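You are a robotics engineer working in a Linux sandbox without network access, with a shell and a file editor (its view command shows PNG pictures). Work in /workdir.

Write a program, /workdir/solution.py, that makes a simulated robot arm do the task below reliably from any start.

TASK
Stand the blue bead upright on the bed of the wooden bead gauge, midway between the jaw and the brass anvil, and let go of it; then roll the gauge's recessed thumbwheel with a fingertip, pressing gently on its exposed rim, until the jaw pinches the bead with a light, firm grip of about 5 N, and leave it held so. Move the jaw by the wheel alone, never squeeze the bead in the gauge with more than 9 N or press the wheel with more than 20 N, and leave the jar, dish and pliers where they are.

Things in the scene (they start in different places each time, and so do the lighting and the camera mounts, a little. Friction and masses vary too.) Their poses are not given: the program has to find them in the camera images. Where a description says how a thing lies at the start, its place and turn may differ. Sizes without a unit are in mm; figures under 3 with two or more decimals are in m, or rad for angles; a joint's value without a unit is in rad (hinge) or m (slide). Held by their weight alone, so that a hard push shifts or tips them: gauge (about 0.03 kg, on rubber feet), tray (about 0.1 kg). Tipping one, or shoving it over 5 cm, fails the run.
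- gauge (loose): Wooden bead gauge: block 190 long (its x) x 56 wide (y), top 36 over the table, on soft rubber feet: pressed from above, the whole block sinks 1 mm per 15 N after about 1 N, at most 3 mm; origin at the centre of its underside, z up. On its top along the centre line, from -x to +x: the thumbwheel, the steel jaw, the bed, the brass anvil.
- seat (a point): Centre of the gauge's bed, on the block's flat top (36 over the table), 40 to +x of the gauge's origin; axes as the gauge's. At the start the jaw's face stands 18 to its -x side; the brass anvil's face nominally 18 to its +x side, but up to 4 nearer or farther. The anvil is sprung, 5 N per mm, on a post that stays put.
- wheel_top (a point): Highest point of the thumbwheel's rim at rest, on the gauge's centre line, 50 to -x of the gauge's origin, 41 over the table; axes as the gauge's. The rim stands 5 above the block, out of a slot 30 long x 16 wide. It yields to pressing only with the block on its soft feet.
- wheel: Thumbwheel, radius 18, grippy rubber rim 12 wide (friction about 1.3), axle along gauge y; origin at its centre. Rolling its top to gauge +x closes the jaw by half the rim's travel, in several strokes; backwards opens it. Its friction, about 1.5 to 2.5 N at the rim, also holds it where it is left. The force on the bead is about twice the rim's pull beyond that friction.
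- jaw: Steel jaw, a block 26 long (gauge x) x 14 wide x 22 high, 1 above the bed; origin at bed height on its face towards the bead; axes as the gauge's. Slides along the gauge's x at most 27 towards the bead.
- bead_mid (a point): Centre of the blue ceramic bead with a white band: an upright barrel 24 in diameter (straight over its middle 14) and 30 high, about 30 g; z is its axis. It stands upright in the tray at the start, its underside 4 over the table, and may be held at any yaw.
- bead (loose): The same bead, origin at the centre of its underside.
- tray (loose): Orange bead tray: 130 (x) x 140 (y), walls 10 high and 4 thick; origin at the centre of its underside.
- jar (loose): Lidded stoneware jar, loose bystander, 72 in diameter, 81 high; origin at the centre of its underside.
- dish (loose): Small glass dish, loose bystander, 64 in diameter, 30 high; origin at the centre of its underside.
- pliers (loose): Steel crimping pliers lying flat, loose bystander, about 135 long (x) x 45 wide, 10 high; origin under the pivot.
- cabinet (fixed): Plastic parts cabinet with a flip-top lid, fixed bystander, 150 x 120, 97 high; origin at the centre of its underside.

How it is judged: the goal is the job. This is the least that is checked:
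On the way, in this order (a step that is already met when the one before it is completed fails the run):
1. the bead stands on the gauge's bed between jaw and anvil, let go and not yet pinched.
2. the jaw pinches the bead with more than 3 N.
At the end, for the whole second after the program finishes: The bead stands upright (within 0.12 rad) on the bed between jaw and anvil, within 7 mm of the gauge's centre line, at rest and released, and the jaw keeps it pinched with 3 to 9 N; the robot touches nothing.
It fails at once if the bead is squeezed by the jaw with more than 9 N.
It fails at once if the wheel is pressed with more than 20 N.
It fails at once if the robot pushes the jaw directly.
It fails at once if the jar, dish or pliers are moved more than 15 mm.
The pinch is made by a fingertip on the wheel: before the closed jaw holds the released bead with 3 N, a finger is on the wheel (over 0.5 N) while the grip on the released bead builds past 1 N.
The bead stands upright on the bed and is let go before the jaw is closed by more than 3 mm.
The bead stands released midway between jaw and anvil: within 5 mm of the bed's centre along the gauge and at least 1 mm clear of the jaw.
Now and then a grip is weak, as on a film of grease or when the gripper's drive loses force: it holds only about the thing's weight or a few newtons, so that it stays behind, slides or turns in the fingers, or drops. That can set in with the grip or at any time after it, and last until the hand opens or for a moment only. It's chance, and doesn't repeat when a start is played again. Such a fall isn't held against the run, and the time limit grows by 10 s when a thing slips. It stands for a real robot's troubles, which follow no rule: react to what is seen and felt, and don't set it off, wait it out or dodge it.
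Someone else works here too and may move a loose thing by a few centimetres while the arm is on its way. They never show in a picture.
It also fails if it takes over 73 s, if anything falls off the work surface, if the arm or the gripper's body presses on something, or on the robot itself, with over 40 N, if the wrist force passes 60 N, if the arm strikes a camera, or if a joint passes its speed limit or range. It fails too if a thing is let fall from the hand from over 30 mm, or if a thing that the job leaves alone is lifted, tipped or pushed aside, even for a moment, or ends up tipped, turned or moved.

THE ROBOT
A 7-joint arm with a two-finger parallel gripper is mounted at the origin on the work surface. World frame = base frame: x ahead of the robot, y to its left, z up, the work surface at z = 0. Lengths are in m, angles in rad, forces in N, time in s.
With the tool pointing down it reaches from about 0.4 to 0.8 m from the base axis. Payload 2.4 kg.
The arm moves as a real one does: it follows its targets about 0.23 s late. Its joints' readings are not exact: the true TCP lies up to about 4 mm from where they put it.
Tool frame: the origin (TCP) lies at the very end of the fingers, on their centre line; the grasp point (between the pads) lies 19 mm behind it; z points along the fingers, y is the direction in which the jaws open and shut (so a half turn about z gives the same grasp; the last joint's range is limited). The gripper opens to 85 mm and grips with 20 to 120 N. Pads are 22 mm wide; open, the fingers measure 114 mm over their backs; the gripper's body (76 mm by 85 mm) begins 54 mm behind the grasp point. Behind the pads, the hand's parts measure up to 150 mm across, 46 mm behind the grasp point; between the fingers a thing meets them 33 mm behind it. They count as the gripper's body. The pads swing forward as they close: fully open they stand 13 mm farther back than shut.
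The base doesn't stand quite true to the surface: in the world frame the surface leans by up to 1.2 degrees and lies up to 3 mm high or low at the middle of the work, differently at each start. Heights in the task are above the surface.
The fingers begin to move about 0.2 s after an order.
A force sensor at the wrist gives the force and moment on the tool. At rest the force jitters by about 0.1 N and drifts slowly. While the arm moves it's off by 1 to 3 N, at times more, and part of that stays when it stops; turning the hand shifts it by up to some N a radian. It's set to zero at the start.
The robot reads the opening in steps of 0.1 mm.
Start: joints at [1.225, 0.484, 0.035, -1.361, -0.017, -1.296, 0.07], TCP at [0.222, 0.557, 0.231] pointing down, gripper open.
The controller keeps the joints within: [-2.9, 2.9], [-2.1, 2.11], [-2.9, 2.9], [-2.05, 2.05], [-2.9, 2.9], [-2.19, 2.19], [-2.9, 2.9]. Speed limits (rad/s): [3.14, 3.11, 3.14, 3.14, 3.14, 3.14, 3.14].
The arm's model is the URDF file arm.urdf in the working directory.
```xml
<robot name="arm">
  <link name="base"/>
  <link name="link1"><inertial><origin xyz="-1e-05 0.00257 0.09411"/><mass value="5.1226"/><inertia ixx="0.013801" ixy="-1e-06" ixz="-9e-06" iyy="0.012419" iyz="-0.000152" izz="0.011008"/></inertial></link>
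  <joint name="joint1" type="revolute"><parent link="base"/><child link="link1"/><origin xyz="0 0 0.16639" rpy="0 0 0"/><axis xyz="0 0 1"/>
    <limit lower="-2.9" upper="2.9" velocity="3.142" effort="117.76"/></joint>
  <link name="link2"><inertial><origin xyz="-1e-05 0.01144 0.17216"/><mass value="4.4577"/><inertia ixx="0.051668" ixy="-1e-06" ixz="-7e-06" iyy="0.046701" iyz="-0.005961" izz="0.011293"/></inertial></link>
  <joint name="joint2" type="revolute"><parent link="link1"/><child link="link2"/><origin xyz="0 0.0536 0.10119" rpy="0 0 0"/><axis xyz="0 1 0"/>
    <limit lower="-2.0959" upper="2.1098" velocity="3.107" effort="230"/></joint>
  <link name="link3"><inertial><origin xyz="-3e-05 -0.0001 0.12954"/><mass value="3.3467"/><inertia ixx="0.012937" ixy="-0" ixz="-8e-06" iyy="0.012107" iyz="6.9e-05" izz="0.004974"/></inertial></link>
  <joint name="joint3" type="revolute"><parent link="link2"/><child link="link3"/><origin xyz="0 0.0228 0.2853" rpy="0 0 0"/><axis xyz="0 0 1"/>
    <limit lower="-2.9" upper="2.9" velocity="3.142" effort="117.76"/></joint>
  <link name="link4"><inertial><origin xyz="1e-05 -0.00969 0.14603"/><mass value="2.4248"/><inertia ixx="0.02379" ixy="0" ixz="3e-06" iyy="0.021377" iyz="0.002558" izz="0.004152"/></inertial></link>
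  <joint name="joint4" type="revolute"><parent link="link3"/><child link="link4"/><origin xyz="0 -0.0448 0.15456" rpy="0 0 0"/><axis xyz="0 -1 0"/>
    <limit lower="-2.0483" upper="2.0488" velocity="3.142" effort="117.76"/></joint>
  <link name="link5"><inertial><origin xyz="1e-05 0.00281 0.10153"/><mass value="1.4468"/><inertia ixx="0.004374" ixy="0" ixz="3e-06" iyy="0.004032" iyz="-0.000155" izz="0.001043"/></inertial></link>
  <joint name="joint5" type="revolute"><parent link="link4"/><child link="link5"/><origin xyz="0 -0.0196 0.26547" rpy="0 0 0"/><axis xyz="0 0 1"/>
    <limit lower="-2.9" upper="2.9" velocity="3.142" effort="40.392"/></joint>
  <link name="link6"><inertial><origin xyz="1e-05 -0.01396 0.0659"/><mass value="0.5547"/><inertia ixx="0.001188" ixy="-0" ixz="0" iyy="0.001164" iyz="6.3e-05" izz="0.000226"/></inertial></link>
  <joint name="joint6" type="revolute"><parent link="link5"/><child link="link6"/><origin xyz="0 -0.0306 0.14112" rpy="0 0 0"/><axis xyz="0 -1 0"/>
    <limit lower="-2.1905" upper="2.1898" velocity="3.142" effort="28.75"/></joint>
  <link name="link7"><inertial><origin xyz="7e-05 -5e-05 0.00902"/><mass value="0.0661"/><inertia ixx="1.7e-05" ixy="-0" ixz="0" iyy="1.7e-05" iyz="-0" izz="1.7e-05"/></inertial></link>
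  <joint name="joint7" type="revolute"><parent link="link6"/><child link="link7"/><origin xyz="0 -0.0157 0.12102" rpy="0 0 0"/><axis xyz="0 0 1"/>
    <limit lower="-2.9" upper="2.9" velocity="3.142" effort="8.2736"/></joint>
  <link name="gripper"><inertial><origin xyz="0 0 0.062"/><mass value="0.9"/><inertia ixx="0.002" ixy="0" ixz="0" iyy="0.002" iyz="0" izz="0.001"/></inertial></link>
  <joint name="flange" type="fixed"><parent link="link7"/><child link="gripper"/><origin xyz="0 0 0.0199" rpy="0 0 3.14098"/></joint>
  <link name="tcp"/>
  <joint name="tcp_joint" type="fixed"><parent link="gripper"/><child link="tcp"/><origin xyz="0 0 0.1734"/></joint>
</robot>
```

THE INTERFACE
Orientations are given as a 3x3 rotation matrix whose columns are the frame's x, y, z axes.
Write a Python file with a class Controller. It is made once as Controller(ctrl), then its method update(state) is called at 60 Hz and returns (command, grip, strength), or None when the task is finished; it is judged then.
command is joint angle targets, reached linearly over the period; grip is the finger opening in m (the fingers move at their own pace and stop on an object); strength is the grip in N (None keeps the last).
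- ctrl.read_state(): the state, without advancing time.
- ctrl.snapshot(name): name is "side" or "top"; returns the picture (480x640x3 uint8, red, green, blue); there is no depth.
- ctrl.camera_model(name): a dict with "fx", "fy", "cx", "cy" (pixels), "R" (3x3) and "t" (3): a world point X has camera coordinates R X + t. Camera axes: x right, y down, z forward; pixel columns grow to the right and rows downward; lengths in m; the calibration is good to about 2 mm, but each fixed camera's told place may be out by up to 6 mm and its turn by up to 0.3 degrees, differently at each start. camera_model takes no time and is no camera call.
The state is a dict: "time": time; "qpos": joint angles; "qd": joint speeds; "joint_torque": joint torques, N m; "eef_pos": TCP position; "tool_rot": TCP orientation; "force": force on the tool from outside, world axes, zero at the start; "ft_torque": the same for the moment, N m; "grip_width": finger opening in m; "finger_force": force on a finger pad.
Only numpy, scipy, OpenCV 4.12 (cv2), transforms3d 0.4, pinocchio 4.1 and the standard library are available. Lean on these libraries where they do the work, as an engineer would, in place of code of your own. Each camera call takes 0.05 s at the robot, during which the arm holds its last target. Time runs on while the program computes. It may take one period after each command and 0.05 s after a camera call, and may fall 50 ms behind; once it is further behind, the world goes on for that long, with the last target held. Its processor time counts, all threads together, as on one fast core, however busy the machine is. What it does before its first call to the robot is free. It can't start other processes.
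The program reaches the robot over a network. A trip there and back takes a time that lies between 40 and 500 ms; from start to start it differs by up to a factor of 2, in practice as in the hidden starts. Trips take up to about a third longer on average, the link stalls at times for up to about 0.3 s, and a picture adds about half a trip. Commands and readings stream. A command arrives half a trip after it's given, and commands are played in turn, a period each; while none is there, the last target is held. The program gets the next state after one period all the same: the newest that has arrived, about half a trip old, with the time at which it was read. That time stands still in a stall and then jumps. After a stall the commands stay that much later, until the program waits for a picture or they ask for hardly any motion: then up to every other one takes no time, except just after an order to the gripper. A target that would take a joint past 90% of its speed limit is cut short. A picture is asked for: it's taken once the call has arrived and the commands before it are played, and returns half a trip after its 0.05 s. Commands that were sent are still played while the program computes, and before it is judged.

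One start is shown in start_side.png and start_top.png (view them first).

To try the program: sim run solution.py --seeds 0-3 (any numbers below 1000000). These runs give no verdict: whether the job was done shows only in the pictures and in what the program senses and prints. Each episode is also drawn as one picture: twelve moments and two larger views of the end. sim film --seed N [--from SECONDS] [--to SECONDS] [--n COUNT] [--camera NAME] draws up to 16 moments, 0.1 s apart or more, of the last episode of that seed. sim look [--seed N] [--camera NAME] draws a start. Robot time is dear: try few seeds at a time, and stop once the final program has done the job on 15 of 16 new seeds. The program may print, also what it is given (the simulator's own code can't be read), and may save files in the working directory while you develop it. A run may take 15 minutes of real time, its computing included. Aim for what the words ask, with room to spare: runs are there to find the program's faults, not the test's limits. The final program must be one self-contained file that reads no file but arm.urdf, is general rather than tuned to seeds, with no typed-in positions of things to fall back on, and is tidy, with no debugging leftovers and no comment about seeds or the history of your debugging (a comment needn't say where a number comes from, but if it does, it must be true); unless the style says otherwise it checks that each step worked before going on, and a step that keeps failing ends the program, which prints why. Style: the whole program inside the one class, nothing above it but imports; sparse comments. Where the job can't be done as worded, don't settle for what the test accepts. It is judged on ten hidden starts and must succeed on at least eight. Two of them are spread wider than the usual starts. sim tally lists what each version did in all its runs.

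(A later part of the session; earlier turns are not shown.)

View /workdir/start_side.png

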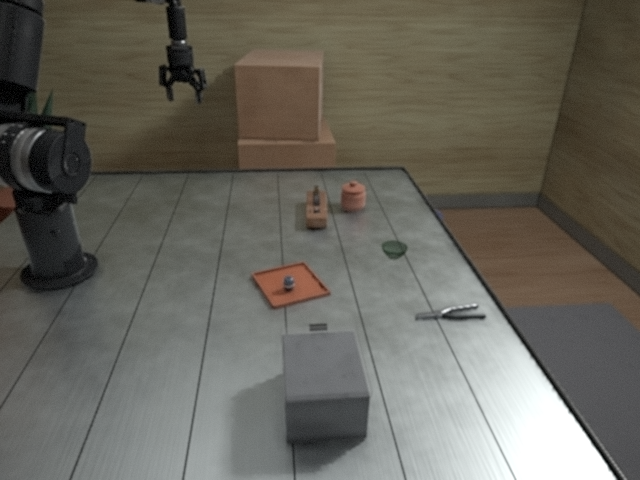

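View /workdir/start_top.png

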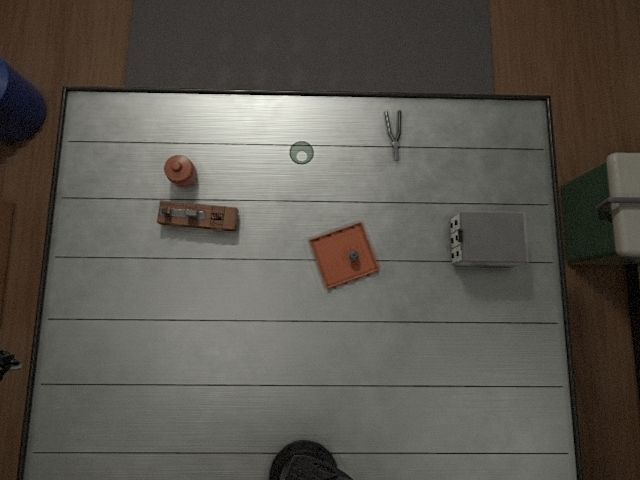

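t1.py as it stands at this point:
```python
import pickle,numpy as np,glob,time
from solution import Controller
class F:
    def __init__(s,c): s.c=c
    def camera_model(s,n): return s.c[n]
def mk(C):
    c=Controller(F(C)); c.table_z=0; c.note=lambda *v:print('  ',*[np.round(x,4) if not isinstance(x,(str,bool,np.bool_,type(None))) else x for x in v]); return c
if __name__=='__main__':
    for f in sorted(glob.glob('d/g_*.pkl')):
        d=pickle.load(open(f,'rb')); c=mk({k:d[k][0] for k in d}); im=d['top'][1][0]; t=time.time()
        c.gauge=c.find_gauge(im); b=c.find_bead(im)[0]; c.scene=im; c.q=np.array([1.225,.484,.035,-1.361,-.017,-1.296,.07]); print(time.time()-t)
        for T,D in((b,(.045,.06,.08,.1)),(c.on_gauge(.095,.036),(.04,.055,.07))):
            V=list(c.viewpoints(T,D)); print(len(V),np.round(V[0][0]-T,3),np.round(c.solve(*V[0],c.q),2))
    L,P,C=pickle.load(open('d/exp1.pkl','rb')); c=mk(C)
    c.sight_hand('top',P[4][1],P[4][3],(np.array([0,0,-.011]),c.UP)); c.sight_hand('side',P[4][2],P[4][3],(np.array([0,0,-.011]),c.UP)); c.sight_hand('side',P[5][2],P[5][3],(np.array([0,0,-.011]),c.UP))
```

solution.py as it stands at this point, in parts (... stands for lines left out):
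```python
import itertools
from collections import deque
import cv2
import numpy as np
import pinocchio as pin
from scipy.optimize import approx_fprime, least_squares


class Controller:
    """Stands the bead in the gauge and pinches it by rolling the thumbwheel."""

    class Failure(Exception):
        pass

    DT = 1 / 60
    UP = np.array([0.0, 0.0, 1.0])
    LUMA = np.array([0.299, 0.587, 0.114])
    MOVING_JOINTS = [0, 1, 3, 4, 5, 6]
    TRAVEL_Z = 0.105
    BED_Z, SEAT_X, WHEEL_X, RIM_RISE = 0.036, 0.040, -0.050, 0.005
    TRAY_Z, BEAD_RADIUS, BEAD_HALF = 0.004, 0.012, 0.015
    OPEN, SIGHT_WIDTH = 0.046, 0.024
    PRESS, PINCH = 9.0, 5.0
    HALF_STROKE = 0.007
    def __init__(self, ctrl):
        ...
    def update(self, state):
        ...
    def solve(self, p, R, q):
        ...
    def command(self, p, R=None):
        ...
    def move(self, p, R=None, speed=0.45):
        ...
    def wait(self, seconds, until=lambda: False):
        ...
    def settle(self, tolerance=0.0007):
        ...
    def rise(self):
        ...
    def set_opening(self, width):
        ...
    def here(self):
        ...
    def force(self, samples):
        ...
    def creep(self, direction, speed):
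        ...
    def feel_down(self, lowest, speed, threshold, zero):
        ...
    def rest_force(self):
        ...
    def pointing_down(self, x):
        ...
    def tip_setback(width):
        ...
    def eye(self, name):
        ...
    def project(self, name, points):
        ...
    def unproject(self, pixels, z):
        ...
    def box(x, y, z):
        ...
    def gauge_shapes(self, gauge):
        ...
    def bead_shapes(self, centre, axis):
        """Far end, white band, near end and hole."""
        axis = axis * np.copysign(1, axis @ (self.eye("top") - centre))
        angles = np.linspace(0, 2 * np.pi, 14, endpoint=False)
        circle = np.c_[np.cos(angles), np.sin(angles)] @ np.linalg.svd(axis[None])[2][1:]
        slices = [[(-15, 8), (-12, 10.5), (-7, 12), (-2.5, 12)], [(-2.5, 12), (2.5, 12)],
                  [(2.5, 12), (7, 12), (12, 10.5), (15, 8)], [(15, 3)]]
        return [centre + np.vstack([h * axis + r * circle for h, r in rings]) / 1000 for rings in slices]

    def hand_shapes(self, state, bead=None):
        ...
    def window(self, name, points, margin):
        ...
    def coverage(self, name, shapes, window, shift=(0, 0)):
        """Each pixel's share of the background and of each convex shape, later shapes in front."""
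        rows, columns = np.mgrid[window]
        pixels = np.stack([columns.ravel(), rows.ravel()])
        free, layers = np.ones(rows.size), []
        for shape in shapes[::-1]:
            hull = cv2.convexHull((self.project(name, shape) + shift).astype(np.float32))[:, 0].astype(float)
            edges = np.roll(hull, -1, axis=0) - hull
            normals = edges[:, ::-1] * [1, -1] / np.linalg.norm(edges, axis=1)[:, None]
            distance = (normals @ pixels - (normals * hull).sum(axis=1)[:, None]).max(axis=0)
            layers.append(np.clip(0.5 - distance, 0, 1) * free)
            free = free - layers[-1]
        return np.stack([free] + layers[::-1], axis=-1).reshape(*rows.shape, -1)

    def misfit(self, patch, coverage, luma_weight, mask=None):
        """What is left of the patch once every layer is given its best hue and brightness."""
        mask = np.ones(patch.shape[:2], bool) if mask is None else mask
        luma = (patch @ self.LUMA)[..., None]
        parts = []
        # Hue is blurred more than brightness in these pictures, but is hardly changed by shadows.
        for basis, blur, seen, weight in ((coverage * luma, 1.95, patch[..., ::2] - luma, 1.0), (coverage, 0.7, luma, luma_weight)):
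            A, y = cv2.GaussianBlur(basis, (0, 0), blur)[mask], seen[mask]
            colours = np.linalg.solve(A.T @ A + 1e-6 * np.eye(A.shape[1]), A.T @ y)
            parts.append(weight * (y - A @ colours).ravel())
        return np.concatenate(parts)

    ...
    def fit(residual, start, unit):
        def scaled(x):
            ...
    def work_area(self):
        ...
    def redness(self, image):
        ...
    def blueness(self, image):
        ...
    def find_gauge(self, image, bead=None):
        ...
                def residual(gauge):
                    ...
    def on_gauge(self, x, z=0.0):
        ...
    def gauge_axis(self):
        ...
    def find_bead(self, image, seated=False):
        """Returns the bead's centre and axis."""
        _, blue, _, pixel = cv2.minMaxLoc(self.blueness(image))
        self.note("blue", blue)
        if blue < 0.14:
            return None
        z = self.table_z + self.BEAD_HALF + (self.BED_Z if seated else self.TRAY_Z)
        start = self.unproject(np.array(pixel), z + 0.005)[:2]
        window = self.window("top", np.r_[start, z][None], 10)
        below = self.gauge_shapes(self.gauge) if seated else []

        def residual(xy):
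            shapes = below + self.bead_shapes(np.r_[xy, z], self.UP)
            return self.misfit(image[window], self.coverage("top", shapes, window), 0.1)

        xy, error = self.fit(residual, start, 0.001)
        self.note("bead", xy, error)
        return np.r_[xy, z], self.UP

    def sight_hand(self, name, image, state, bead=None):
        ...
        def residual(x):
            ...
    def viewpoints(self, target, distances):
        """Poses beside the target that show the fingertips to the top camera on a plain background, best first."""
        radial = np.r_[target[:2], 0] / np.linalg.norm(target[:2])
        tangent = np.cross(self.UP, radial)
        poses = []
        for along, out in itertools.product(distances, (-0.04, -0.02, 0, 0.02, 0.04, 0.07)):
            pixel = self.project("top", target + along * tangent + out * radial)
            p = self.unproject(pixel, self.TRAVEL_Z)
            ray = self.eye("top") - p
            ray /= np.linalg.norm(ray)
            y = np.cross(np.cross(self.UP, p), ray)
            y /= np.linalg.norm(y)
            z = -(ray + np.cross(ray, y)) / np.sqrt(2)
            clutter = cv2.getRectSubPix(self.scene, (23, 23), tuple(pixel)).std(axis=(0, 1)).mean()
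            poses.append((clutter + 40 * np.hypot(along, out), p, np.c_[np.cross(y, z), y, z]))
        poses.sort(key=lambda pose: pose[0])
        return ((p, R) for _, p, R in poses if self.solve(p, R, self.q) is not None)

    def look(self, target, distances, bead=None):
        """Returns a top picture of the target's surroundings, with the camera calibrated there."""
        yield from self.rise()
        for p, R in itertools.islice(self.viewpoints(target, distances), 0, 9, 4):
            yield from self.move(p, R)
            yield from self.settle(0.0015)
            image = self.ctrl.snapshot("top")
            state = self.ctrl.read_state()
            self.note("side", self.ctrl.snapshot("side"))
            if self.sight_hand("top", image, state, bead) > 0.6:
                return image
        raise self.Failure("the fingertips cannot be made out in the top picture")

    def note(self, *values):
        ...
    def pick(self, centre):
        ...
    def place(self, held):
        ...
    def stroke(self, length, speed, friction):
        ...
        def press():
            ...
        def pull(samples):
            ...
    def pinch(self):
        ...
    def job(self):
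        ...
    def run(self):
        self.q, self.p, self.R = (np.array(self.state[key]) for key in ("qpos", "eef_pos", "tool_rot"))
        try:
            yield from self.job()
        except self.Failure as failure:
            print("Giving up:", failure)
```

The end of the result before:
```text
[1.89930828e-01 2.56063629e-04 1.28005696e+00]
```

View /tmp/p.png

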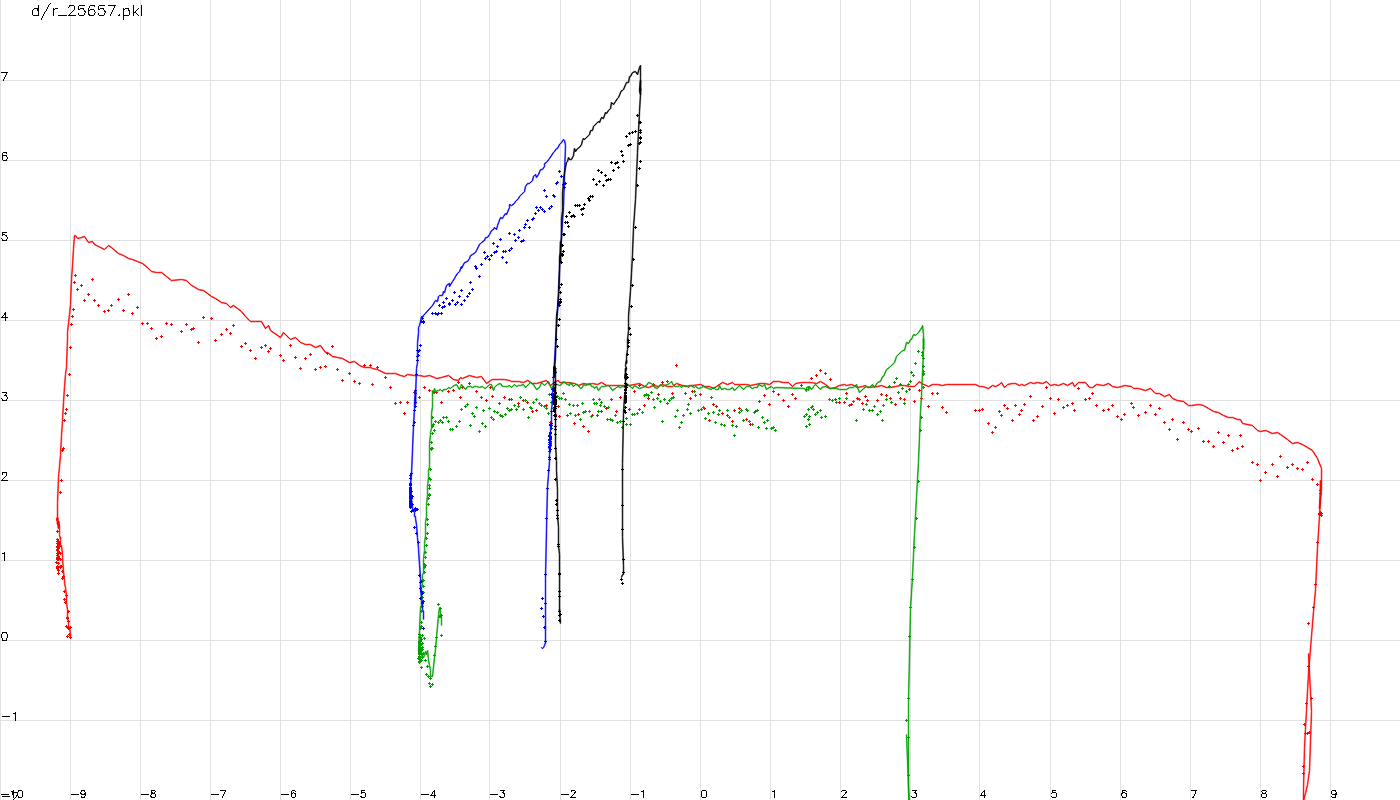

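```bash
cd /workdir; cat > solution.py <<'E'
import itertools
from collections import deque

import cv2
import numpy as np
import pinocchio as pin
from scipy.optimize import approx_fprime, least_squares


class Controller:
    """Stands the bead in the gauge and pinches it by rolling the thumbwheel."""

    class Failure(Exception):
        """Ends the program."""

    class Setback(Failure):
        """A step went wrong but can be tried again."""

    DT = 1 / 60
    UP = np.array([0.0, 0.0, 1.0])
    LUMA = np.array([0.299, 0.587, 0.114])
    MOVING_JOINTS = [0, 1, 3, 4, 5, 6]
    TRAVEL_Z = 0.105
    BED_Z, RIM_Z, SEAT_X, WHEEL_X, HALF_GAP = 0.036, 0.041, 0.040, -0.050, 0.018
    TRAY_Z, BEAD_RADIUS, BEAD_HALF = 0.004, 0.012, 0.015
    OPEN, SIGHT_WIDTH, GRIP_FORCE = 0.046, 0.024, 50.0
    SENSOR_TO_TIP = 0.19
    PRESS, PINCH = 9.0, 5.0

    def __init__(self, ctrl):
        self.ctrl = ctrl
        self.model = pin.buildModelFromUrdf("arm.urdf")
        self.data = self.model.createData()
        self.tcp = self.model.getFrameId("tcp")
        self.cameras = {name: ctrl.camera_model(name) for name in ("top", "side")}
        self.shift = {name: np.zeros(2) for name in self.cameras}
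        self.history = deque(maxlen=12)
        self.grip = self.SIGHT_WIDTH
        self.table_z = 0.0
        self.gauge = self.released_at = self.rolling_pull = None
        self.task = self.run()

    def update(self, state):
        self.state = state
        self.history.append(state)
        try:
            next(self.task)
        except StopIteration:
            return None
        return self.q, self.grip, self.GRIP_FORCE

    # Sensing and motion

    def here(self):
        return np.array(self.state["eef_pos"])

    def mean(self, key, count):
        return np.mean([state[key] for state in list(self.history)[-count:]], axis=0)

    def link_stalled(self):
        return self.history[-4]["time"] == self.state["time"]

    def holding(self):
        return 0.018 < self.state["grip_width"] < 0.033

    def solve(self, p, R):
        q = self.q.copy()
        for _ in range(30):
            pin.framesForwardKinematics(self.model, self.data, q)
            pose = self.data.oMf[self.tcp]
            error = np.r_[p - pose.translation, pin.log3(R @ pose.rotation.T)]
            if np.abs(error).max() < 1e-6:
                return q if np.all(np.abs(q) < self.model.upperPositionLimit - 0.02) else None
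            J = pin.computeFrameJacobian(self.model, self.data, q, self.tcp, pin.LOCAL_WORLD_ALIGNED)
            step = np.linalg.lstsq(J[:, self.MOVING_JOINTS], error, rcond=None)[0]
            q[self.MOVING_JOINTS] += step / max(1.0, np.abs(step).max() / 0.3)
        return None

    def reachable(self, p, R):
        q = self.solve(p, R)
        return q is not None and np.all(np.abs(q) < self.model.upperPositionLimit - 0.08) and abs(q[3]) > 0.4

    def command(self, p, R=None):
        R = self.R if R is None else R
        q = self.solve(p, R)
        if q is None:
            raise self.Failure(f"the arm cannot reach {np.round(p, 3)}")
        self.q, self.p, self.R = q, np.array(p), R

    def move(self, p, R=None):
        """A smooth move that swings round the base rather than cutting close to it."""
        R0 = self.R
        turn = pin.log3((R0 if R is None else R) @ R0.T)
        length = np.linalg.norm(p - self.p)
        if length + np.linalg.norm(turn) < 1e-6:
            return
        duration = max(0.2 + length / 0.45, 2.2 * np.sqrt(length), 0.2 + 1.1 * np.linalg.norm(turn))
        start, end = (np.array([np.hypot(x, y), np.arctan2(y, x), z]) for x, y, z in (self.p, p))
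        for u in np.linspace(0, 1, int(duration / self.DT) + 1)[1:]:
            s = u**3 * (10 - 15 * u + 6 * u**2)
            radius, azimuth, z = start + s * (end - start)
            self.command(np.array([radius * np.cos(azimuth), radius * np.sin(azimuth), z]), pin.exp3(s * turn) @ R0)
            yield

    def rise(self):
        yield from self.move(np.r_[self.p[:2], max(self.p[2], self.TRAVEL_Z)])

    def approach(self, p, R):
        yield from self.rise()
        yield from self.move(np.r_[p[:2], self.TRAVEL_Z], R)
        yield from self.move(p)

    def wait(self, seconds, until=lambda: False):
        end = self.state["time"] + seconds
        while self.state["time"] < end and not until():
            yield

    def settle(self, tolerance=0.0008):
        yield from self.wait(1.5, lambda: np.linalg.norm(self.here() - self.p) < tolerance)

    def tare(self):
        yield from self.settle()
        yield from self.wait(0.12)
        self.zero_force, self.zero_moment = self.mean("force", 7), self.mean("ft_torque", 7)

    def press(self):
        return self.mean("force", 3)[2] - self.zero_force[2]

    def feel_down(self, lowest, speed, empty=True):
        """Lowers the hand until it meets something. Returns the TCP's height there, or None."""
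        while self.here()[2] > lowest:
            if self.press() > 3.5 or (empty and self.state["finger_force"] > 0.4):
                self.command(np.r_[self.p[:2], self.here()[2]])
                return self.here()[2]
            lead = self.here()[2] - self.p[2]
            if lead < 0.4 * speed + 0.001 and not self.link_stalled():
                self.command(self.p - self.UP * speed * self.DT)
            yield
        return None

    def hand_rotation(self, heading, lean=0.0):
        """Tool x along the heading, the wrist leaning that way by the given angle."""
        return pin.exp3(lean * np.cross(self.UP, heading)) @ np.c_[heading, np.cross(heading, self.UP), -self.UP]

    # Cameras and shape models

    def eye(self):
        camera = self.cameras["top"]
        return -np.array(camera["R"]).T @ camera["t"]

    def project(self, points, name="top"):
        camera = self.cameras[name]
        c = points @ np.array(camera["R"]).T + camera["t"]
        return c[..., :2] / c[..., 2:] * [camera["fx"], camera["fy"]] + [camera["cx"], camera["cy"]] + self.shift[name]

    def unproject(self, pixel, z):
        camera, eye = self.cameras["top"], self.eye()
        xy = (pixel - self.shift["top"] - [camera["cx"], camera["cy"]]) / [camera["fx"], camera["fy"]]
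        ray = np.r_[xy, 1.0] @ camera["R"]
        return eye + ray * (z - eye[2]) / ray[2]

    def window(self, points, margin, name="top"):
        pixels = self.project(points, name)
        low = np.clip(np.floor(pixels.min(axis=0)) - margin, 0, [636, 476]).astype(int)
        high = np.clip(np.ceil(pixels.max(axis=0)) + margin, 4, [640, 480]).astype(int)
        return np.s_[low[1]:high[1], low[0]:high[0]]

    @staticmethod
    def box(x, y, z):
        """Corners in m of a box given in mm."""
        return np.array(list(itertools.product(x, y, z))) / 1000

    def gauge_shapes(self, gauge):
        """Block, top, slot and steel bed, then the sides and tops of jaw, post and anvil."""
        x, y, yaw, anvil, jaw = gauge
        a, j, box = 58 + 1000 * anvil, 22 + 1000 * jaw, self.box
        shapes = [
            box((-95, 95), (-28, 28), (3, 36)), box((-95, 95), (-28, 28), [36]),
            box((-65, -35), (-8, 8), [36]), box((-18, 93), (-10, 10), [36]),
            box((j - 26, j), (-7, 7), (37, 59)), box((j - 26, j), (-7, 7), [59]),
            box((a + 6, a + 19), (-9, 9), (36, 53)), box((a, a + 5), (-9, 9), (36, 58)),
            box((a + 6, a + 19), (-9, 9), [53]), box((a, a + 5), (-9, 9), [58]),
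        ]
        return [shape @ pin.exp3(yaw * self.UP).T + [x, y, self.table_z] for shape in shapes]

    def bead_shapes(self, centre, axis):
        """Far end, white band, near end and hole."""
        axis = axis * np.copysign(1, axis @ (self.eye() - centre))
        angles = np.linspace(0, 2 * np.pi, 14, endpoint=False)
        circle = np.c_[np.cos(angles), np.sin(angles)] @ np.linalg.svd(axis[None])[2][1:]
        slices = [[(-15, 8), (-12, 10.5), (-7, 12), (-2.5, 12)], [(-2.5, 12), (2.5, 12)],
                  [(2.5, 12), (7, 12), (12, 10.5), (15, 8)], [(15, 3)]]
        return [centre + np.vstack([h * axis + r * circle for h, r in rings]) / 1000 for rings in slices]

    def hand_shapes(self, state, held):
        """The fingers' backs, the bead if it is held, and the pads with their blunt corners."""
        p, R = np.array(state["eef_pos"]), np.array(state["tool_rot"])
        spans = [side * (500 * state["grip_width"] + np.array([0, 7.3, 12.6])) for side in (-1, 1)]
        backs = [self.box((-8, 8), y[1:], (-37.5, -9.3)) for y in spans]
        pads = [np.vstack([self.box((-11, 11), y[:2], (-37.5, -3.3)), self.box((-7.7, 7.7), y[:2], [0])]) for y in spans]
        bead = [] if held is None else self.bead_shapes(p + R @ held[0], R @ held[1])
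        return [shape @ R.T + p for shape in backs] + bead + [shape @ R.T + p for shape in pads]

    def coverage(self, shapes, window, shift=(0, 0)):
        """Each pixel's share of the background and of each convex shape, later shapes in front."""
        rows, columns = np.mgrid[window]
        pixels = np.stack([columns.ravel(), rows.ravel()])
        free, layers = np.ones(rows.size), []
        for shape in shapes[::-1]:
            hull = cv2.convexHull((self.project(shape) + shift).astype(np.float32))[:, 0].astype(float)
            edges = np.roll(hull, -1, axis=0) - hull
            normals = edges[:, ::-1] * [1, -1] / np.linalg.norm(edges, axis=1)[:, None]
            distance = (normals @ pixels - (normals * hull).sum(axis=1)[:, None]).max(axis=0)
            layers.append(np.clip(0.5 - distance, 0, 1) * free)
            free = free - layers[-1]
        return np.stack([free] + layers[::-1], axis=-1).reshape(*rows.shape, -1)

    def misfit(self, patch, coverage, luma_weight, mask=None):
        """What is left of the patch once every layer is given its best hue and brightness."""
        mask = np.ones(patch.shape[:2], bool) if mask is None else mask
        luma = (patch @ self.LUMA)[..., None]
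        # Hue is blurred more than brightness in these pictures, but shadows hardly change it.
        channels = [(coverage * luma, 1.95, patch[..., ::2] - luma, 1.0), (coverage, 0.7, luma, luma_weight)]
        parts = []
        for basis, blur, seen, weight in channels:
            A, y = cv2.GaussianBlur(basis, (0, 0), blur)[mask], seen[mask]
            colours = np.linalg.solve(A.T @ A + 1e-6 * np.eye(A.shape[1]), A.T @ y)
            parts.append(weight * (y - A @ colours).ravel())
        return np.concatenate(parts)

    @staticmethod
    def fit(residual, start, unit):
        def scaled(x):
            return residual(start + x * unit)

        result = least_squares(scaled, np.zeros(len(start)), jac=lambda x: approx_fprime(x, scaled, 0.1),
                               loss="soft_l1", f_scale=3.0, ftol=1e-3, max_nfev=12)
        return start + result.x * unit, np.sqrt(np.mean(result.fun**2))

    # Perception

    def tint(self, image, name="top"):
        """Red against blue over the work area: positive on wood and tray, negative on the bead."""
        corners = np.array([[0.15, -0.52, 0], [0.87, -0.52, 0], [0.87, 0.52, 0], [0.15, 0.52, 0]])
        area = cv2.fillConvexPoly(np.zeros(image.shape[:2], np.uint8), self.project(corners, name).astype(np.int32), 1)
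        image = image.astype(np.float32)
        luma = cv2.GaussianBlur(cv2.cvtColor(image, cv2.COLOR_RGB2GRAY), (0, 0), 2.2)
        red = image[..., 0] - image[..., 2]
        red -= luma * np.median((red / (luma + 1))[area > 0][::7])
        sharp = 2.5 * cv2.GaussianBlur(red, (0, 0), 1.2) - 1.5 * cv2.GaussianBlur(red, (0, 0), 2.5)
        return sharp / (luma + 40) * area

    def spot_gauge(self, image):
        """Rough x, y and yaw, up to a half turn, from a plan of the table searched for a wooden bar."""
        cell = 0.004
        y, x = np.meshgrid(np.arange(-0.55, 0.55, cell), np.arange(0.15, 0.95, cell))
        pixels = self.project(np.dstack([x, y, np.full_like(x, 0.025)])).astype(np.float32)
        plan = cv2.remap(np.clip(self.tint(image), 0, 0.25), pixels, None, cv2.INTER_LINEAR)
        dx, dy = np.mgrid[-30:31, -30:31] * cell
        matches = []
        for yaw in np.radians(np.arange(0, 180, 5)):
            along, across = np.abs(dx * np.cos(yaw) + dy * np.sin(yaw)), np.abs(dy * np.cos(yaw) - dx * np.sin(yaw))
            bar, surround = (along < 0.095) & (across < 0.03), (along < 0.111) & (across < 0.046)
            template = (2.0 * bar - surround).astype(np.float32)
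            _, score, _, (column, row) = cv2.minMaxLoc(cv2.filter2D(plan, -1, template, borderType=cv2.BORDER_CONSTANT))
            matches.append((score, x[row, column], y[row, column], yaw))
        return max(matches)[1:]

    def find_gauge(self, image, bead=None, jaw=0.0):
        """Sets the gauge's x, y and yaw and the offsets of anvil and jaw from their nominal places."""
        x, y, yaw = self.spot_gauge(image)
        anvil = 0.0 if self.gauge is None else self.gauge[3]
        starts = [np.array([x, y, yaw + turn, anvil, jaw]) for turn in (0, np.pi)]
        window = self.window(self.gauge_shapes(starts[0])[0], 5)
        on_top = [] if bead is None else self.bead_shapes(*bead)

        def residual(gauge):
            return self.misfit(image[window], self.coverage(self.gauge_shapes(gauge) + on_top, window), 0.25)

        start = min(starts, key=lambda gauge: np.abs(residual(gauge)).sum())
        gauge, error = self.fit(residual, start, np.array([1, 1, 10, 1, 1]) / 1000)
        self.note("gauge", gauge, error)
        if error > 7:
            raise self.Setback("the gauge cannot be made out")
        gauge[3] = np.clip(gauge[3], -0.004, 0.004)
        self.gauge = gauge

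    def gauge_axis(self):
        return np.array([np.cos(self.gauge[2]), np.sin(self.gauge[2]), 0])

    def on_gauge(self, x, z):
        return np.r_[self.gauge[:2], self.table_z + z] + x * self.gauge_axis()

    def in_gauge_frame(self, p):
        return (p - self.on_gauge(0, 0)) @ pin.exp3(self.gauge[2] * self.UP)

    def over_gauge(self, p):
        return np.all(np.abs(self.in_gauge_frame(p)[:2]) < (0.095, 0.028))

    def midway(self):
        return self.SEAT_X + self.gauge[3] / 2

    def find_bead(self, image):
        """Returns the bead's centre and axis."""
        tint = self.tint(image)
        blue, _, pixel, _ = cv2.minMaxLoc(tint)
        if blue > -0.12:
            raise self.Setback("the bead is not in sight")
        if self.over_gauge(self.unproject(np.array(pixel), self.table_z + self.BED_Z + self.BEAD_HALF)):
            floor, below = self.BED_Z, self.gauge_shapes(self.gauge)
        else:
            in_tray = np.median(cv2.getRectSubPix(tint, (25, 25), pixel)) > 0.2
            floor, below = self.TRAY_Z * in_tray, []
        start = self.unproject(np.array(pixel), self.table_z + floor + self.BEAD_HALF)
        window = self.window(start[None], 10)

        def residual(pose, luma_weight):
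            return self.misfit(image[window], self.coverage(below + self.bead_shapes(*pose), window), luma_weight)

        def standing(x):
            return np.r_[x, start[2]], self.UP

        def lying(x):
            return np.r_[x[:2], start[2] - self.BEAD_HALF + self.BEAD_RADIUS], np.array([np.cos(x[2]), np.sin(x[2]), 0])

        xy, _ = self.fit(lambda x: residual(standing(x), 0.1), start[:2], 0.001)
        guesses = [np.r_[xy, yaw] for yaw in np.radians(np.arange(0, 180, 20))]
        guess = min(guesses, key=lambda x: np.abs(residual(lying(x), 0.4)).sum())
        xy_yaw, _ = self.fit(lambda x: residual(lying(x), 0.4), guess, np.array([0.001, 0.001, 0.1]))
        poses = standing(xy), lying(xy_yaw)
        self.note("bead", blue, xy, xy_yaw, [np.std(residual(pose, 0.4)) for pose in poses])
        return poses[0]

    def sight_hand(self, image, state, held):
        """Calibrates the top camera on the fingertips. Returns the held bead's offset along tool x, or None."""
        region = self.box([-11], (-36, 36), (-25, 5)) @ np.array(state["tool_rot"]).T + state["eef_pos"]
        self.shift["top"], reach = np.zeros(2), 8
        window = self.window(region, 1)
        mask = self.coverage([region], window)[..., 1] > 0.3
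        greys = np.array([1, 0.1, 0.1] + ([] if held is None else [0.3, 0.5, 0.3, 0.3]) + [0.5, 0.5])
        template = cv2.GaussianBlur(self.coverage(self.hand_shapes(state, held), window) @ greys, (0, 0), 0.7)
        around = image[self.window(region, 1 + reach)] @ self.LUMA
        match = cv2.matchTemplate(np.float32(around), np.float32(template), cv2.TM_CCOEFF_NORMED, mask=np.float32(mask))
        _, quality, _, best = cv2.minMaxLoc(match)
        if not quality > 0.6:
            return None
        self.shift["top"] = np.array(best, float) - reach
        window = self.window(region, 1)

        def residual(x):
            shapes = self.hand_shapes(state, None if held is None else (held[0] + [x[2], 0, 0], held[1]))
            return self.misfit(image[window], self.coverage(shapes, window, x[:2]), 1.0, mask)

        x, error = self.fit(residual, np.zeros(3), np.array([0.5, 0.5, 0.001]))
        self.shift["top"] += x[:2]
        self.note("hand", self.shift["top"], x[2], quality, error)
        return x[2]

    def clutter(self, point, size):
        return cv2.getRectSubPix(self.scene, (size, size), tuple(self.project(point))).std(axis=(0, 1)).mean()

    def viewpoints(self, target):
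        """Poses beside the target that show the fingertips to the top camera on a plain background, best first."""
        radial = np.r_[target[:2], 0] / np.linalg.norm(target[:2])
        poses = []
        for along, out in itertools.product((0.045, 0.06, 0.08, 0.1), (-0.04, -0.02, 0, 0.02, 0.045, 0.07, 0.1)):
            behind = target + along * np.cross(self.UP, radial) + out * radial
            p = self.unproject(self.project(behind), self.TRAVEL_Z)
            ray = (self.eye() - p) / np.linalg.norm(self.eye() - p)
            y = np.cross(np.cross(self.UP, p), ray)
            y /= np.linalg.norm(y)
            z = -(ray + np.cross(ray, y)) / np.sqrt(2)
            poses.append((self.clutter(behind, 23) + 40 * np.hypot(along, out), p, np.c_[np.cross(y, z), y, z]))
        poses.sort(key=lambda pose: pose[0])
        return ((p, R) for _, p, R in poses if self.reachable(p, R))

    def look(self, target, held=None):
        """Returns a top picture, with the camera calibrated near the target, and the held bead's offset."""
        yield from self.rise()
        if held is None:
            self.grip = self.SIGHT_WIDTH
        for p, R in itertools.islice(self.viewpoints(target), 0, 9, 4):
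            yield from self.move(p, R)
            yield from self.settle(0.0015)
            image = self.ctrl.snapshot("top")
            state = self.ctrl.read_state()
            self.side_view = self.ctrl.snapshot("side")
            if held is not None and not self.holding():
                raise self.Setback("the bead fell from the fingers")
            offset = self.sight_hand(image, state, held)
            if offset is not None:
                return image, offset
        raise self.Setback("the fingertips cannot be made out")

    def look_at_gauge(self, held=None):
        return (yield from self.look(self.on_gauge(0.09, self.BED_Z), held))

    def moved_since_look(self, points):
        """Whether the side camera now sees wood or tray round the points where it saw none before."""
        window = self.window(points, 10, "side")
        before, after = (self.tint(image, "side")[window] for image in (self.side_view, self.ctrl.snapshot("side")))
        count = np.count_nonzero((before < 0.05) & (after > 0.2))
        self.note("new", count)
        return count > 15

    def gauge_moved(self):
        return self.moved_since_look(self.gauge_shapes(self.gauge)[0])

    def note(self, *values):
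        pass

    # Setting the bead in the gauge

    def placing_rotation(self, axis_in_hand):
        x, _, z = axis_in_hand * -np.sign(axis_in_hand[2])
        return self.hand_rotation(self.gauge_axis(), -np.arctan2(x, -z))

    def grasp_rotation(self, centre, axis):
        """From straight above for a standing bead; a lying one is taken at a slant, to be swung upright."""
        if axis[2] > 0.5:
            return self.hand_rotation(self.gauge_axis())
        seat, options = self.on_gauge(self.SEAT_X, 0.05), []
        for sign, lean in itertools.product((1, -1), np.radians([45, -45, 38, -38])):
            R = self.hand_rotation(sign * axis, lean)
            turn = np.linalg.norm(pin.log3(R @ self.hand_rotation(self.gauge_axis()).T))
            poses = [(centre, R), (np.r_[centre[:2], self.TRAVEL_Z], R), (seat, self.placing_rotation(axis @ R))]
            if turn < 2.5 and all(self.reachable(*pose) for pose in poses):
                crowding = self.clutter(centre - 0.13 * R[:, 2] * [1, 1, 0.3], 45)
                options.append((crowding + 3 * turn - 20 * abs(lean), R))
        if not options:
            raise self.Failure("the bead lies where the hand cannot right it")
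        return min(options, key=lambda option: option[0])[1]

    def pick(self, centre, axis):
        """Returns the bead's centre and axis in the tool frame."""
        standing, from_gauge = axis[2] > 0.5, self.over_gauge(centre)
        R = self.grasp_rotation(centre, axis)
        height, depth = (self.BEAD_HALF, 0.010) if standing else (self.BEAD_RADIUS, 0.007)
        target = centre + depth * R[:, 2]
        self.grip = self.OPEN
        yield from self.approach(target + 0.04 * self.UP, R)
        if self.moved_since_look(centre + self.box((-60, 60), (-60, 60), [0])):
            raise self.Setback("something was moved near the bead")
        yield from self.tare()
        if (yield from self.feel_down(target[2] + 0.014, 0.025)) is not None:
            raise self.Setback("the fingers met something above the bead")
        # The light gauge could tip under a finger at its edge, so its height is not felt for.
        z = yield from self.feel_down(target[2] + (0.003 if from_gauge else -0.02), 0.009)
        if z is None and not from_gauge:
            raise self.Setback("no floor was felt beside the bead")
        if z is not None:
            rise = z + (0.005 + 0.002 if standing else 0.0017 + 0.0015) - target[2]
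            target[2] += rise
            self.table_z += rise
        self.command(target)
        yield from self.wait(0.15)
        self.grip = 0.0
        yield from self.wait(1.3, lambda: self.state["finger_force"] > 15 and self.holding())
        yield from self.settle()
        self.note("grasp", self.table_z, self.state["grip_width"], self.state["finger_force"])
        if not self.holding():
            raise self.Setback("the grasp missed the bead")
        yield from self.rise()
        return np.array([0, 0, -depth]), axis @ R

    def place(self, held, offset):
        R = self.placing_rotation(held[1])
        # A small offset comes from the arm's own error, which repeats here and so cancels.
        slip = offset - np.clip(offset, -0.003, 0.003)
        target = self.on_gauge(self.midway(), self.BED_Z + self.BEAD_HALF) - R @ (held[0] + [slip, 0, 0])
        yield from self.approach(target + 0.038 * self.UP, R)
        if self.gauge_moved():
            return False
        yield from self.tare()
        if not self.holding():
            raise self.Setback("the bead fell from the fingers")
        z = yield from self.feel_down(target[2] + 0.014, 0.018, empty=False)
        if z is not None:
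            return False
        z = yield from self.feel_down(target[2] - 0.016, 0.008, empty=False)
        if z is None:
            return False
        self.note("bed", z - target[2], self.state["grip_width"], self.state["finger_force"])
        self.table_z += z - target[2]
        self.released_at = self.here() + R @ (held[0] + [offset, 0, 0])
        yield from self.wait(0.1)
        self.grip = 0.04
        yield from self.wait(2.0, lambda: self.state["grip_width"] > 0.038)
        return True

    def carry(self, centre, axis):
        from_gauge = self.over_gauge(centre)
        held = yield from self.pick(centre, axis)
        if from_gauge and (yield from self.place(held, 0.0)):
            return
        for _ in range(3):
            if not self.holding():
                raise self.Setback("the bead slipped from the fingers")
            image, offset = yield from self.look_at_gauge(held)
            self.find_gauge(image)
            if (yield from self.place(held, offset)):
                return
        raise self.Failure("the bead cannot be lowered on to the bed")

    def search(self):
        """Finds the bead from where the arm is or, failing that, with the arm out of the way."""
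        yield from self.rise()
        yield from self.settle(0.005)
        try:
            return self.find_bead(self.ctrl.snapshot("top"))
        except self.Setback:
            yield from self.move(*self.home)
            yield from self.settle(0.02)
            return self.find_bead(self.ctrl.snapshot("top"))

    def inspect(self, jaw=0.0):
        """Measures the gauge and the bead on it, and returns the bead."""
        image, _ = yield from self.look_at_gauge()
        self.find_gauge(image, jaw=jaw)
        bead = self.find_bead(image)
        if self.over_gauge(bead[0]):
            self.find_gauge(image, bead, jaw)
        return bead

    def seat_bead(self):
        bead, reason = self.find_bead(self.scene), None
        for _ in range(6):
            try:
                if bead is None:
                    bead = yield from self.search()
                if self.over_gauge(bead[0]):
                    bead = yield from self.inspect()
                    x, y, _ = self.in_gauge_frame(bead[0])
                    self.note("off", x - self.midway(), y, self.released_at - bead[0])
                    if bead[1][2] > 0.5 and abs(x - self.midway()) < 0.0025 and abs(y) < 0.004:
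                        return bead[0]
                    reason = "the bead does not stand midway"
                else:
                    image, _ = yield from self.look(bead[0])
                    bead = self.find_bead(image)
                yield from self.carry(*bead)
                bead = self.on_gauge(self.midway(), self.BED_Z), self.UP
            except self.Setback as setback:
                print("Trying again:", setback)
                bead, reason = None, setback
                self.grip = self.OPEN
                yield from self.wait(0.5)
        raise self.Failure(f"the bead could not be seated: {reason}")

    # Rolling the wheel

    def stroke(self, first, last, speed):
        """Rolls the wheel with the fingertip going from first to last, measured from the wheel's top.

        Stops early once the bead is pinched. Returns the rim's travel and the force on the bead.
        """
        axis, top = self.gauge_axis(), self.wheel_top

        def position():
            return (self.here() - top) @ axis

        def pull():
            # The wrist's moment is far less noisy than its force.
            moment = (self.mean("ft_torque", 3) - self.zero_moment) @ np.cross(self.UP, axis)
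            return (moment - self.press() * position()) / self.SENSOR_TO_TIP

        def pinch():
            return 0.0 if self.rolling_pull is None else 2 * (pull() - np.interp(position(), *self.rolling_pull))

        yield from self.move(np.r_[(top + first * axis)[:2], self.p[2]])
        yield from self.tare()
        self.note("tag", "touch")
        z = yield from self.feel_down(top[2] - 0.014, 0.006)
        if z is None:
            raise self.Setback("the wheel was not felt")
        self.note("rim", z - top[2])
        top[2] = z
        self.command(self.p - 0.002 * self.UP)
        yield from self.wait(0.3)
        self.note("tag", "roll")
        start, samples, peak, jammed = position(), [], 0.0, False
        # Both stopping points allow for the arm's lag.
        while position() < last - 0.2 * speed and peak < self.PINCH - 150 * speed and not jammed:
            if not self.link_stalled():
                yielding = np.clip(0.0003 * (self.press() - self.PRESS), -0.001, 0.003)
                self.command(self.p + (speed * axis + yielding * self.UP) * self.DT)
            yield
            peak = max(peak, pinch())
            jammed = pull() > 7.5 or self.press() > 16 or (self.p - self.here()) @ axis > 0.012
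            if position() > start + 0.0007:
                samples.append((position(), pull()))
        self.note("tag", "hold")
        self.command(self.p - (0.0015 + 0.35 * speed) * axis)
        end = self.state["time"] + (0.0 if jammed else 0.3)
        while self.state["time"] < end:
            yield
            peak = max(peak, pinch())
        travel = position() - start
        self.note("tag", "lift")
        yield from self.move(np.r_[self.p[:2], z + 0.003])
        yield from self.wait(1.5, lambda: self.here()[2] > z + 0.0005)
        self.note("stroke", first, last, travel, np.median([s[1] for s in samples] or [0]), peak)
        if jammed:
            raise self.Setback("the wheel does not turn freely")
        if self.rolling_pull is None:
            self.rolling_pull = np.transpose(sorted(samples))
        return travel, peak

    def pinch_bead(self, correction):
        """Closes the jaw in quick strokes until it is nearly there, then in slow ones."""
        self.wheel_top = self.on_gauge(self.WHEEL_X, self.RIM_Z) + correction
        self.grip = 0.0
        yield from self.approach(self.wheel_top + 0.01 * self.UP - 0.005 * self.gauge_axis(), self.hand_rotation(self.gauge_axis()))
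        if self.gauge_moved():
            raise self.Setback("the gauge was moved")
        closed = 2 * (self.HALF_GAP - self.BEAD_RADIUS) + self.gauge[3]
        for _ in range(7):
            quick = 2 * (closed - self.jaw) - 0.0035
            if quick > 0.003 or self.rolling_pull is None:
                length = max(quick / np.ceil(max(quick, 1e-3) / 0.013), 0.003)
                first = min(-length / 2, -0.004)
                travel, force = yield from self.stroke(first, first + length, 0.005)
            else:
                travel, force = yield from self.stroke(-0.004, 0.0045, 0.0025)
            self.jaw += travel / 2
            self.note("jaw", self.jaw, closed)
            if force > self.PINCH - 0.8:
                return force
            if self.jaw > closed + 0.005:
                break
        raise self.Setback("no pinch was felt")

    def close_jaw(self, centre):
        # Where the arm left the bead, against where the camera saw it, ties the gauge to the arm.
        correction = np.zeros(3) if self.released_at is None else (self.released_at - centre) * [1, 1, 0]
        correction *= np.linalg.norm(correction) < 0.008
        self.jaw, reason = 0.0, None
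        for _ in range(3):
            try:
                force = yield from self.pinch_bead(correction)
            except self.Setback as setback:
                print("Trying again:", setback)
                force, reason = None, setback
            centre, axis = yield from self.inspect(self.jaw)
            x, y, _ = self.in_gauge_frame(centre)
            gap = self.SEAT_X + self.HALF_GAP + self.gauge[3] - self.BEAD_RADIUS - x
            self.note("end", gap, y, self.gauge[4], self.jaw)
            if axis[2] < 0.5 or abs(y) > 0.007 or not self.over_gauge(centre):
                raise self.Failure("the bead no longer stands between jaw and anvil")
            if force is not None:
                if gap < 0.003:
                    return force
                reason = "the bead is not against the anvil"
            self.jaw = max(self.gauge[4], 0.0)
        raise self.Failure(f"the bead could not be pinched: {reason}")

    def run(self):
        self.q, self.p, self.R = (np.array(self.state[key]) for key in ("qpos", "eef_pos", "tool_rot"))
        self.home = self.p, self.R
        try:
            self.scene = self.ctrl.snapshot("top")
            self.find_gauge(self.scene)
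            centre = yield from self.seat_bead()
            force = yield from self.close_jaw(centre)
            print(f"Done: the jaw holds the bead with about {force:.1f} N.")
        except self.Failure as failure:
            print("Giving up:", failure)
E
sed -i "s/s.eye('top')/s.eye()/" wrap.txt; sed -i 's/c.project(n,st\[.eef_pos.\])/c.project(st["eef_pos"],n)/' a3.py
python3 - <<'E'
s=open('t1.py').read()
s=s[:s.index("if __name__")]+'''if __name__=='__main__':
    for f in sorted(glob.glob('d/g_*.pkl')):
        d=pickle.load(open(f,'rb')); c=mk({k:d[k][0] for k in d}); im=d['top'][1][0]; t=time.time()
        print(np.round(c.spot_gauge(im),4),time.time()-t); c.find_gauge(im); b=c.find_bead(im)[0]; print(time.time()-t)
    for f in ('d/r_29100.pkl','d/r_25657.pkl'):
        L,P,C,N=pickle.load(open(f,'rb')); c=mk(C)
        for n,im,st,sh in P[1:]:
            if n=='top':
                held=(np.array([0,0,-.01]),c.UP) if st['finger_force']>5 else None
                c.sight_hand(im,st,held); c.find_gauge(im)
                if held is None: c.find_bead(im)
'''
open('t1.py','w').write(s)
E
OMP_NUM_THREADS=1 python3 t1.py
```

```text
[0.462  0.21   1.6581] 0.7441675662994385
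   gauge [4.5930e-01 2.0750e-01 1.6297e+00 9.0000e-04 1.0000e-03] 2.3843
   bead -0.3257 [ 0.6088 -0.2432] [ 0.6049 -0.2441  2.9855] [3.3792 2.2477]
1.9093077182769775
[ 0.57   -0.226   1.2217] 0.8165669441223145
   gauge [ 5.6930e-01 -2.2530e-01  1.2238e+00 -1.3000e-03 -1.0000e-04] 2.7734
   bead -0.3419 [0.5699 0.0995] [0.5662 0.0987 0.3643] [3.0951 2.4256]
2.060350179672241
[0.594  0.186  1.9199] 0.8062088489532471
   gauge [ 5.9340e-01  1.8650e-01  1.8842e+00  1.4000e-03 -4.0000e-04] 2.0996
   bead -0.3521 [ 0.5362 -0.1941] [ 0.5343 -0.1898  2.0909] [4.1216 3.3888]
2.1738016605377197
[ 0.61  -0.142  1.309] 0.8272819519042969
   gauge [ 6.1160e-01 -1.4150e-01  1.2758e+00  2.7000e-03 -6.0000e-04] 3.374
   bead -0.3522 [0.4759 0.2704] [0.4717 0.2714 0.2957] [2.9208 2.3966]
2.172125816345215
[ 0.538 -0.054  1.309] 0.6929481029510498
   gauge [ 5.3510e-01 -5.5400e-02  1.2741e+00 -1.0000e-04  6.0000e-04] 2.7912
   bead -0.3332 [0.5858 0.2702] [0.5815 0.2709 0.3062] [3.348  2.5841]
1.98237943649292
[0.49   0.078  1.3963] 0.7295987606048584
   gauge [ 4.8970e-01  7.7900e-02  1.4148e+00  2.1000e-03 -6.0000e-04] 2.1346
   bead -0.3186 [ 0.6194 -0.256 ] [ 0.6155 -0.254   2.5886] [4.1588 3.2855]
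1.8882646560668945
[ 0.546  -0.166   1.4835] 0.7290928363800049
   gauge [ 5.4310e-01 -1.6480e-01  1.4838e+00 -3.0000e-04  3.0000e-04] 2.3824
   bead -0.2186 [0.5381 0.1398] [0.534  0.1354 0.6231] [3.1288 2.2599]
1.9154884815216064
[0.454  0.234  1.3963] 0.6978521347045898
   gauge [4.5380e-01 2.3290e-01 1.3754e+00 1.4000e-03 5.0000e-04] 2.5603
   bead -0.3511 [ 0.5609 -0.2117] [ 0.5571 -0.2133  3.1828] [3.3677 2.4258]
1.9191622734069824
   hand [ 1.5701 -0.4174] 0.0 0.8627 4.2653
   gauge [ 5.6820e-01 -2.2140e-01  1.2229e+00 -1.4000e-03 -6.0000e-04] 2.8532
   bead -0.3356 [0.569  0.1035] [0.5646 0.1032 0.2336] [3.5323 2.5626]
   hand [1.4773 0.4038] -0.0007 0.8847 6.5766
   gauge [ 5.7020e-01 -2.2170e-01  1.2227e+00 -1.4000e-03 -2.0000e-04] 2.9677
   hand [1.5968 0.3372] 0.0 0.9317 5.8769
   gauge [ 5.7010e-01 -2.2140e-01  1.2228e+00 -1.2000e-03 -2.0000e-04] 3.2557
   bead -0.3255 [ 0.5833 -0.1843] [ 0.5822 -0.1841  2.847 ] [2.8499 2.8409]
   hand [1.986  0.7785] 0.0 0.9416 4.5079
   gauge [ 0.5372 -0.0506  1.2738  0.     -0.    ] 2.8339
   bead -0.3283 [0.588  0.2751] [0.5835 0.2754 0.352 ] [3.3669 2.5296]
   hand [1.2294 1.9243] 0.0018 0.9017 8.0702
   gauge [ 5.4000e-01 -5.2500e-02  1.2735e+00  1.0000e-04 -2.0000e-04] 2.8835
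   hand [1.4213 2.0821] 0.0 0.9532 5.0927
   gauge [ 5.4040e-01 -5.1700e-02  1.2746e+00 -4.0000e-04 -7.0000e-04] 3.1422
   bead -0.2968 [ 0.5524 -0.0138] [ 0.552  -0.0143  3.0111] [4.2569 3.9604]
   hand [1.5371 2.0997] 0.0 0.9552 4.7569
   gauge [ 5.4040e-01 -5.1500e-02  1.2753e+00 -5.0000e-04  1.7000e-03] 3.1994
   bead -0.2922 [ 0.5543 -0.0061] [ 0.5529 -0.0053 -0.0236] [4.9163 4.4732]
```

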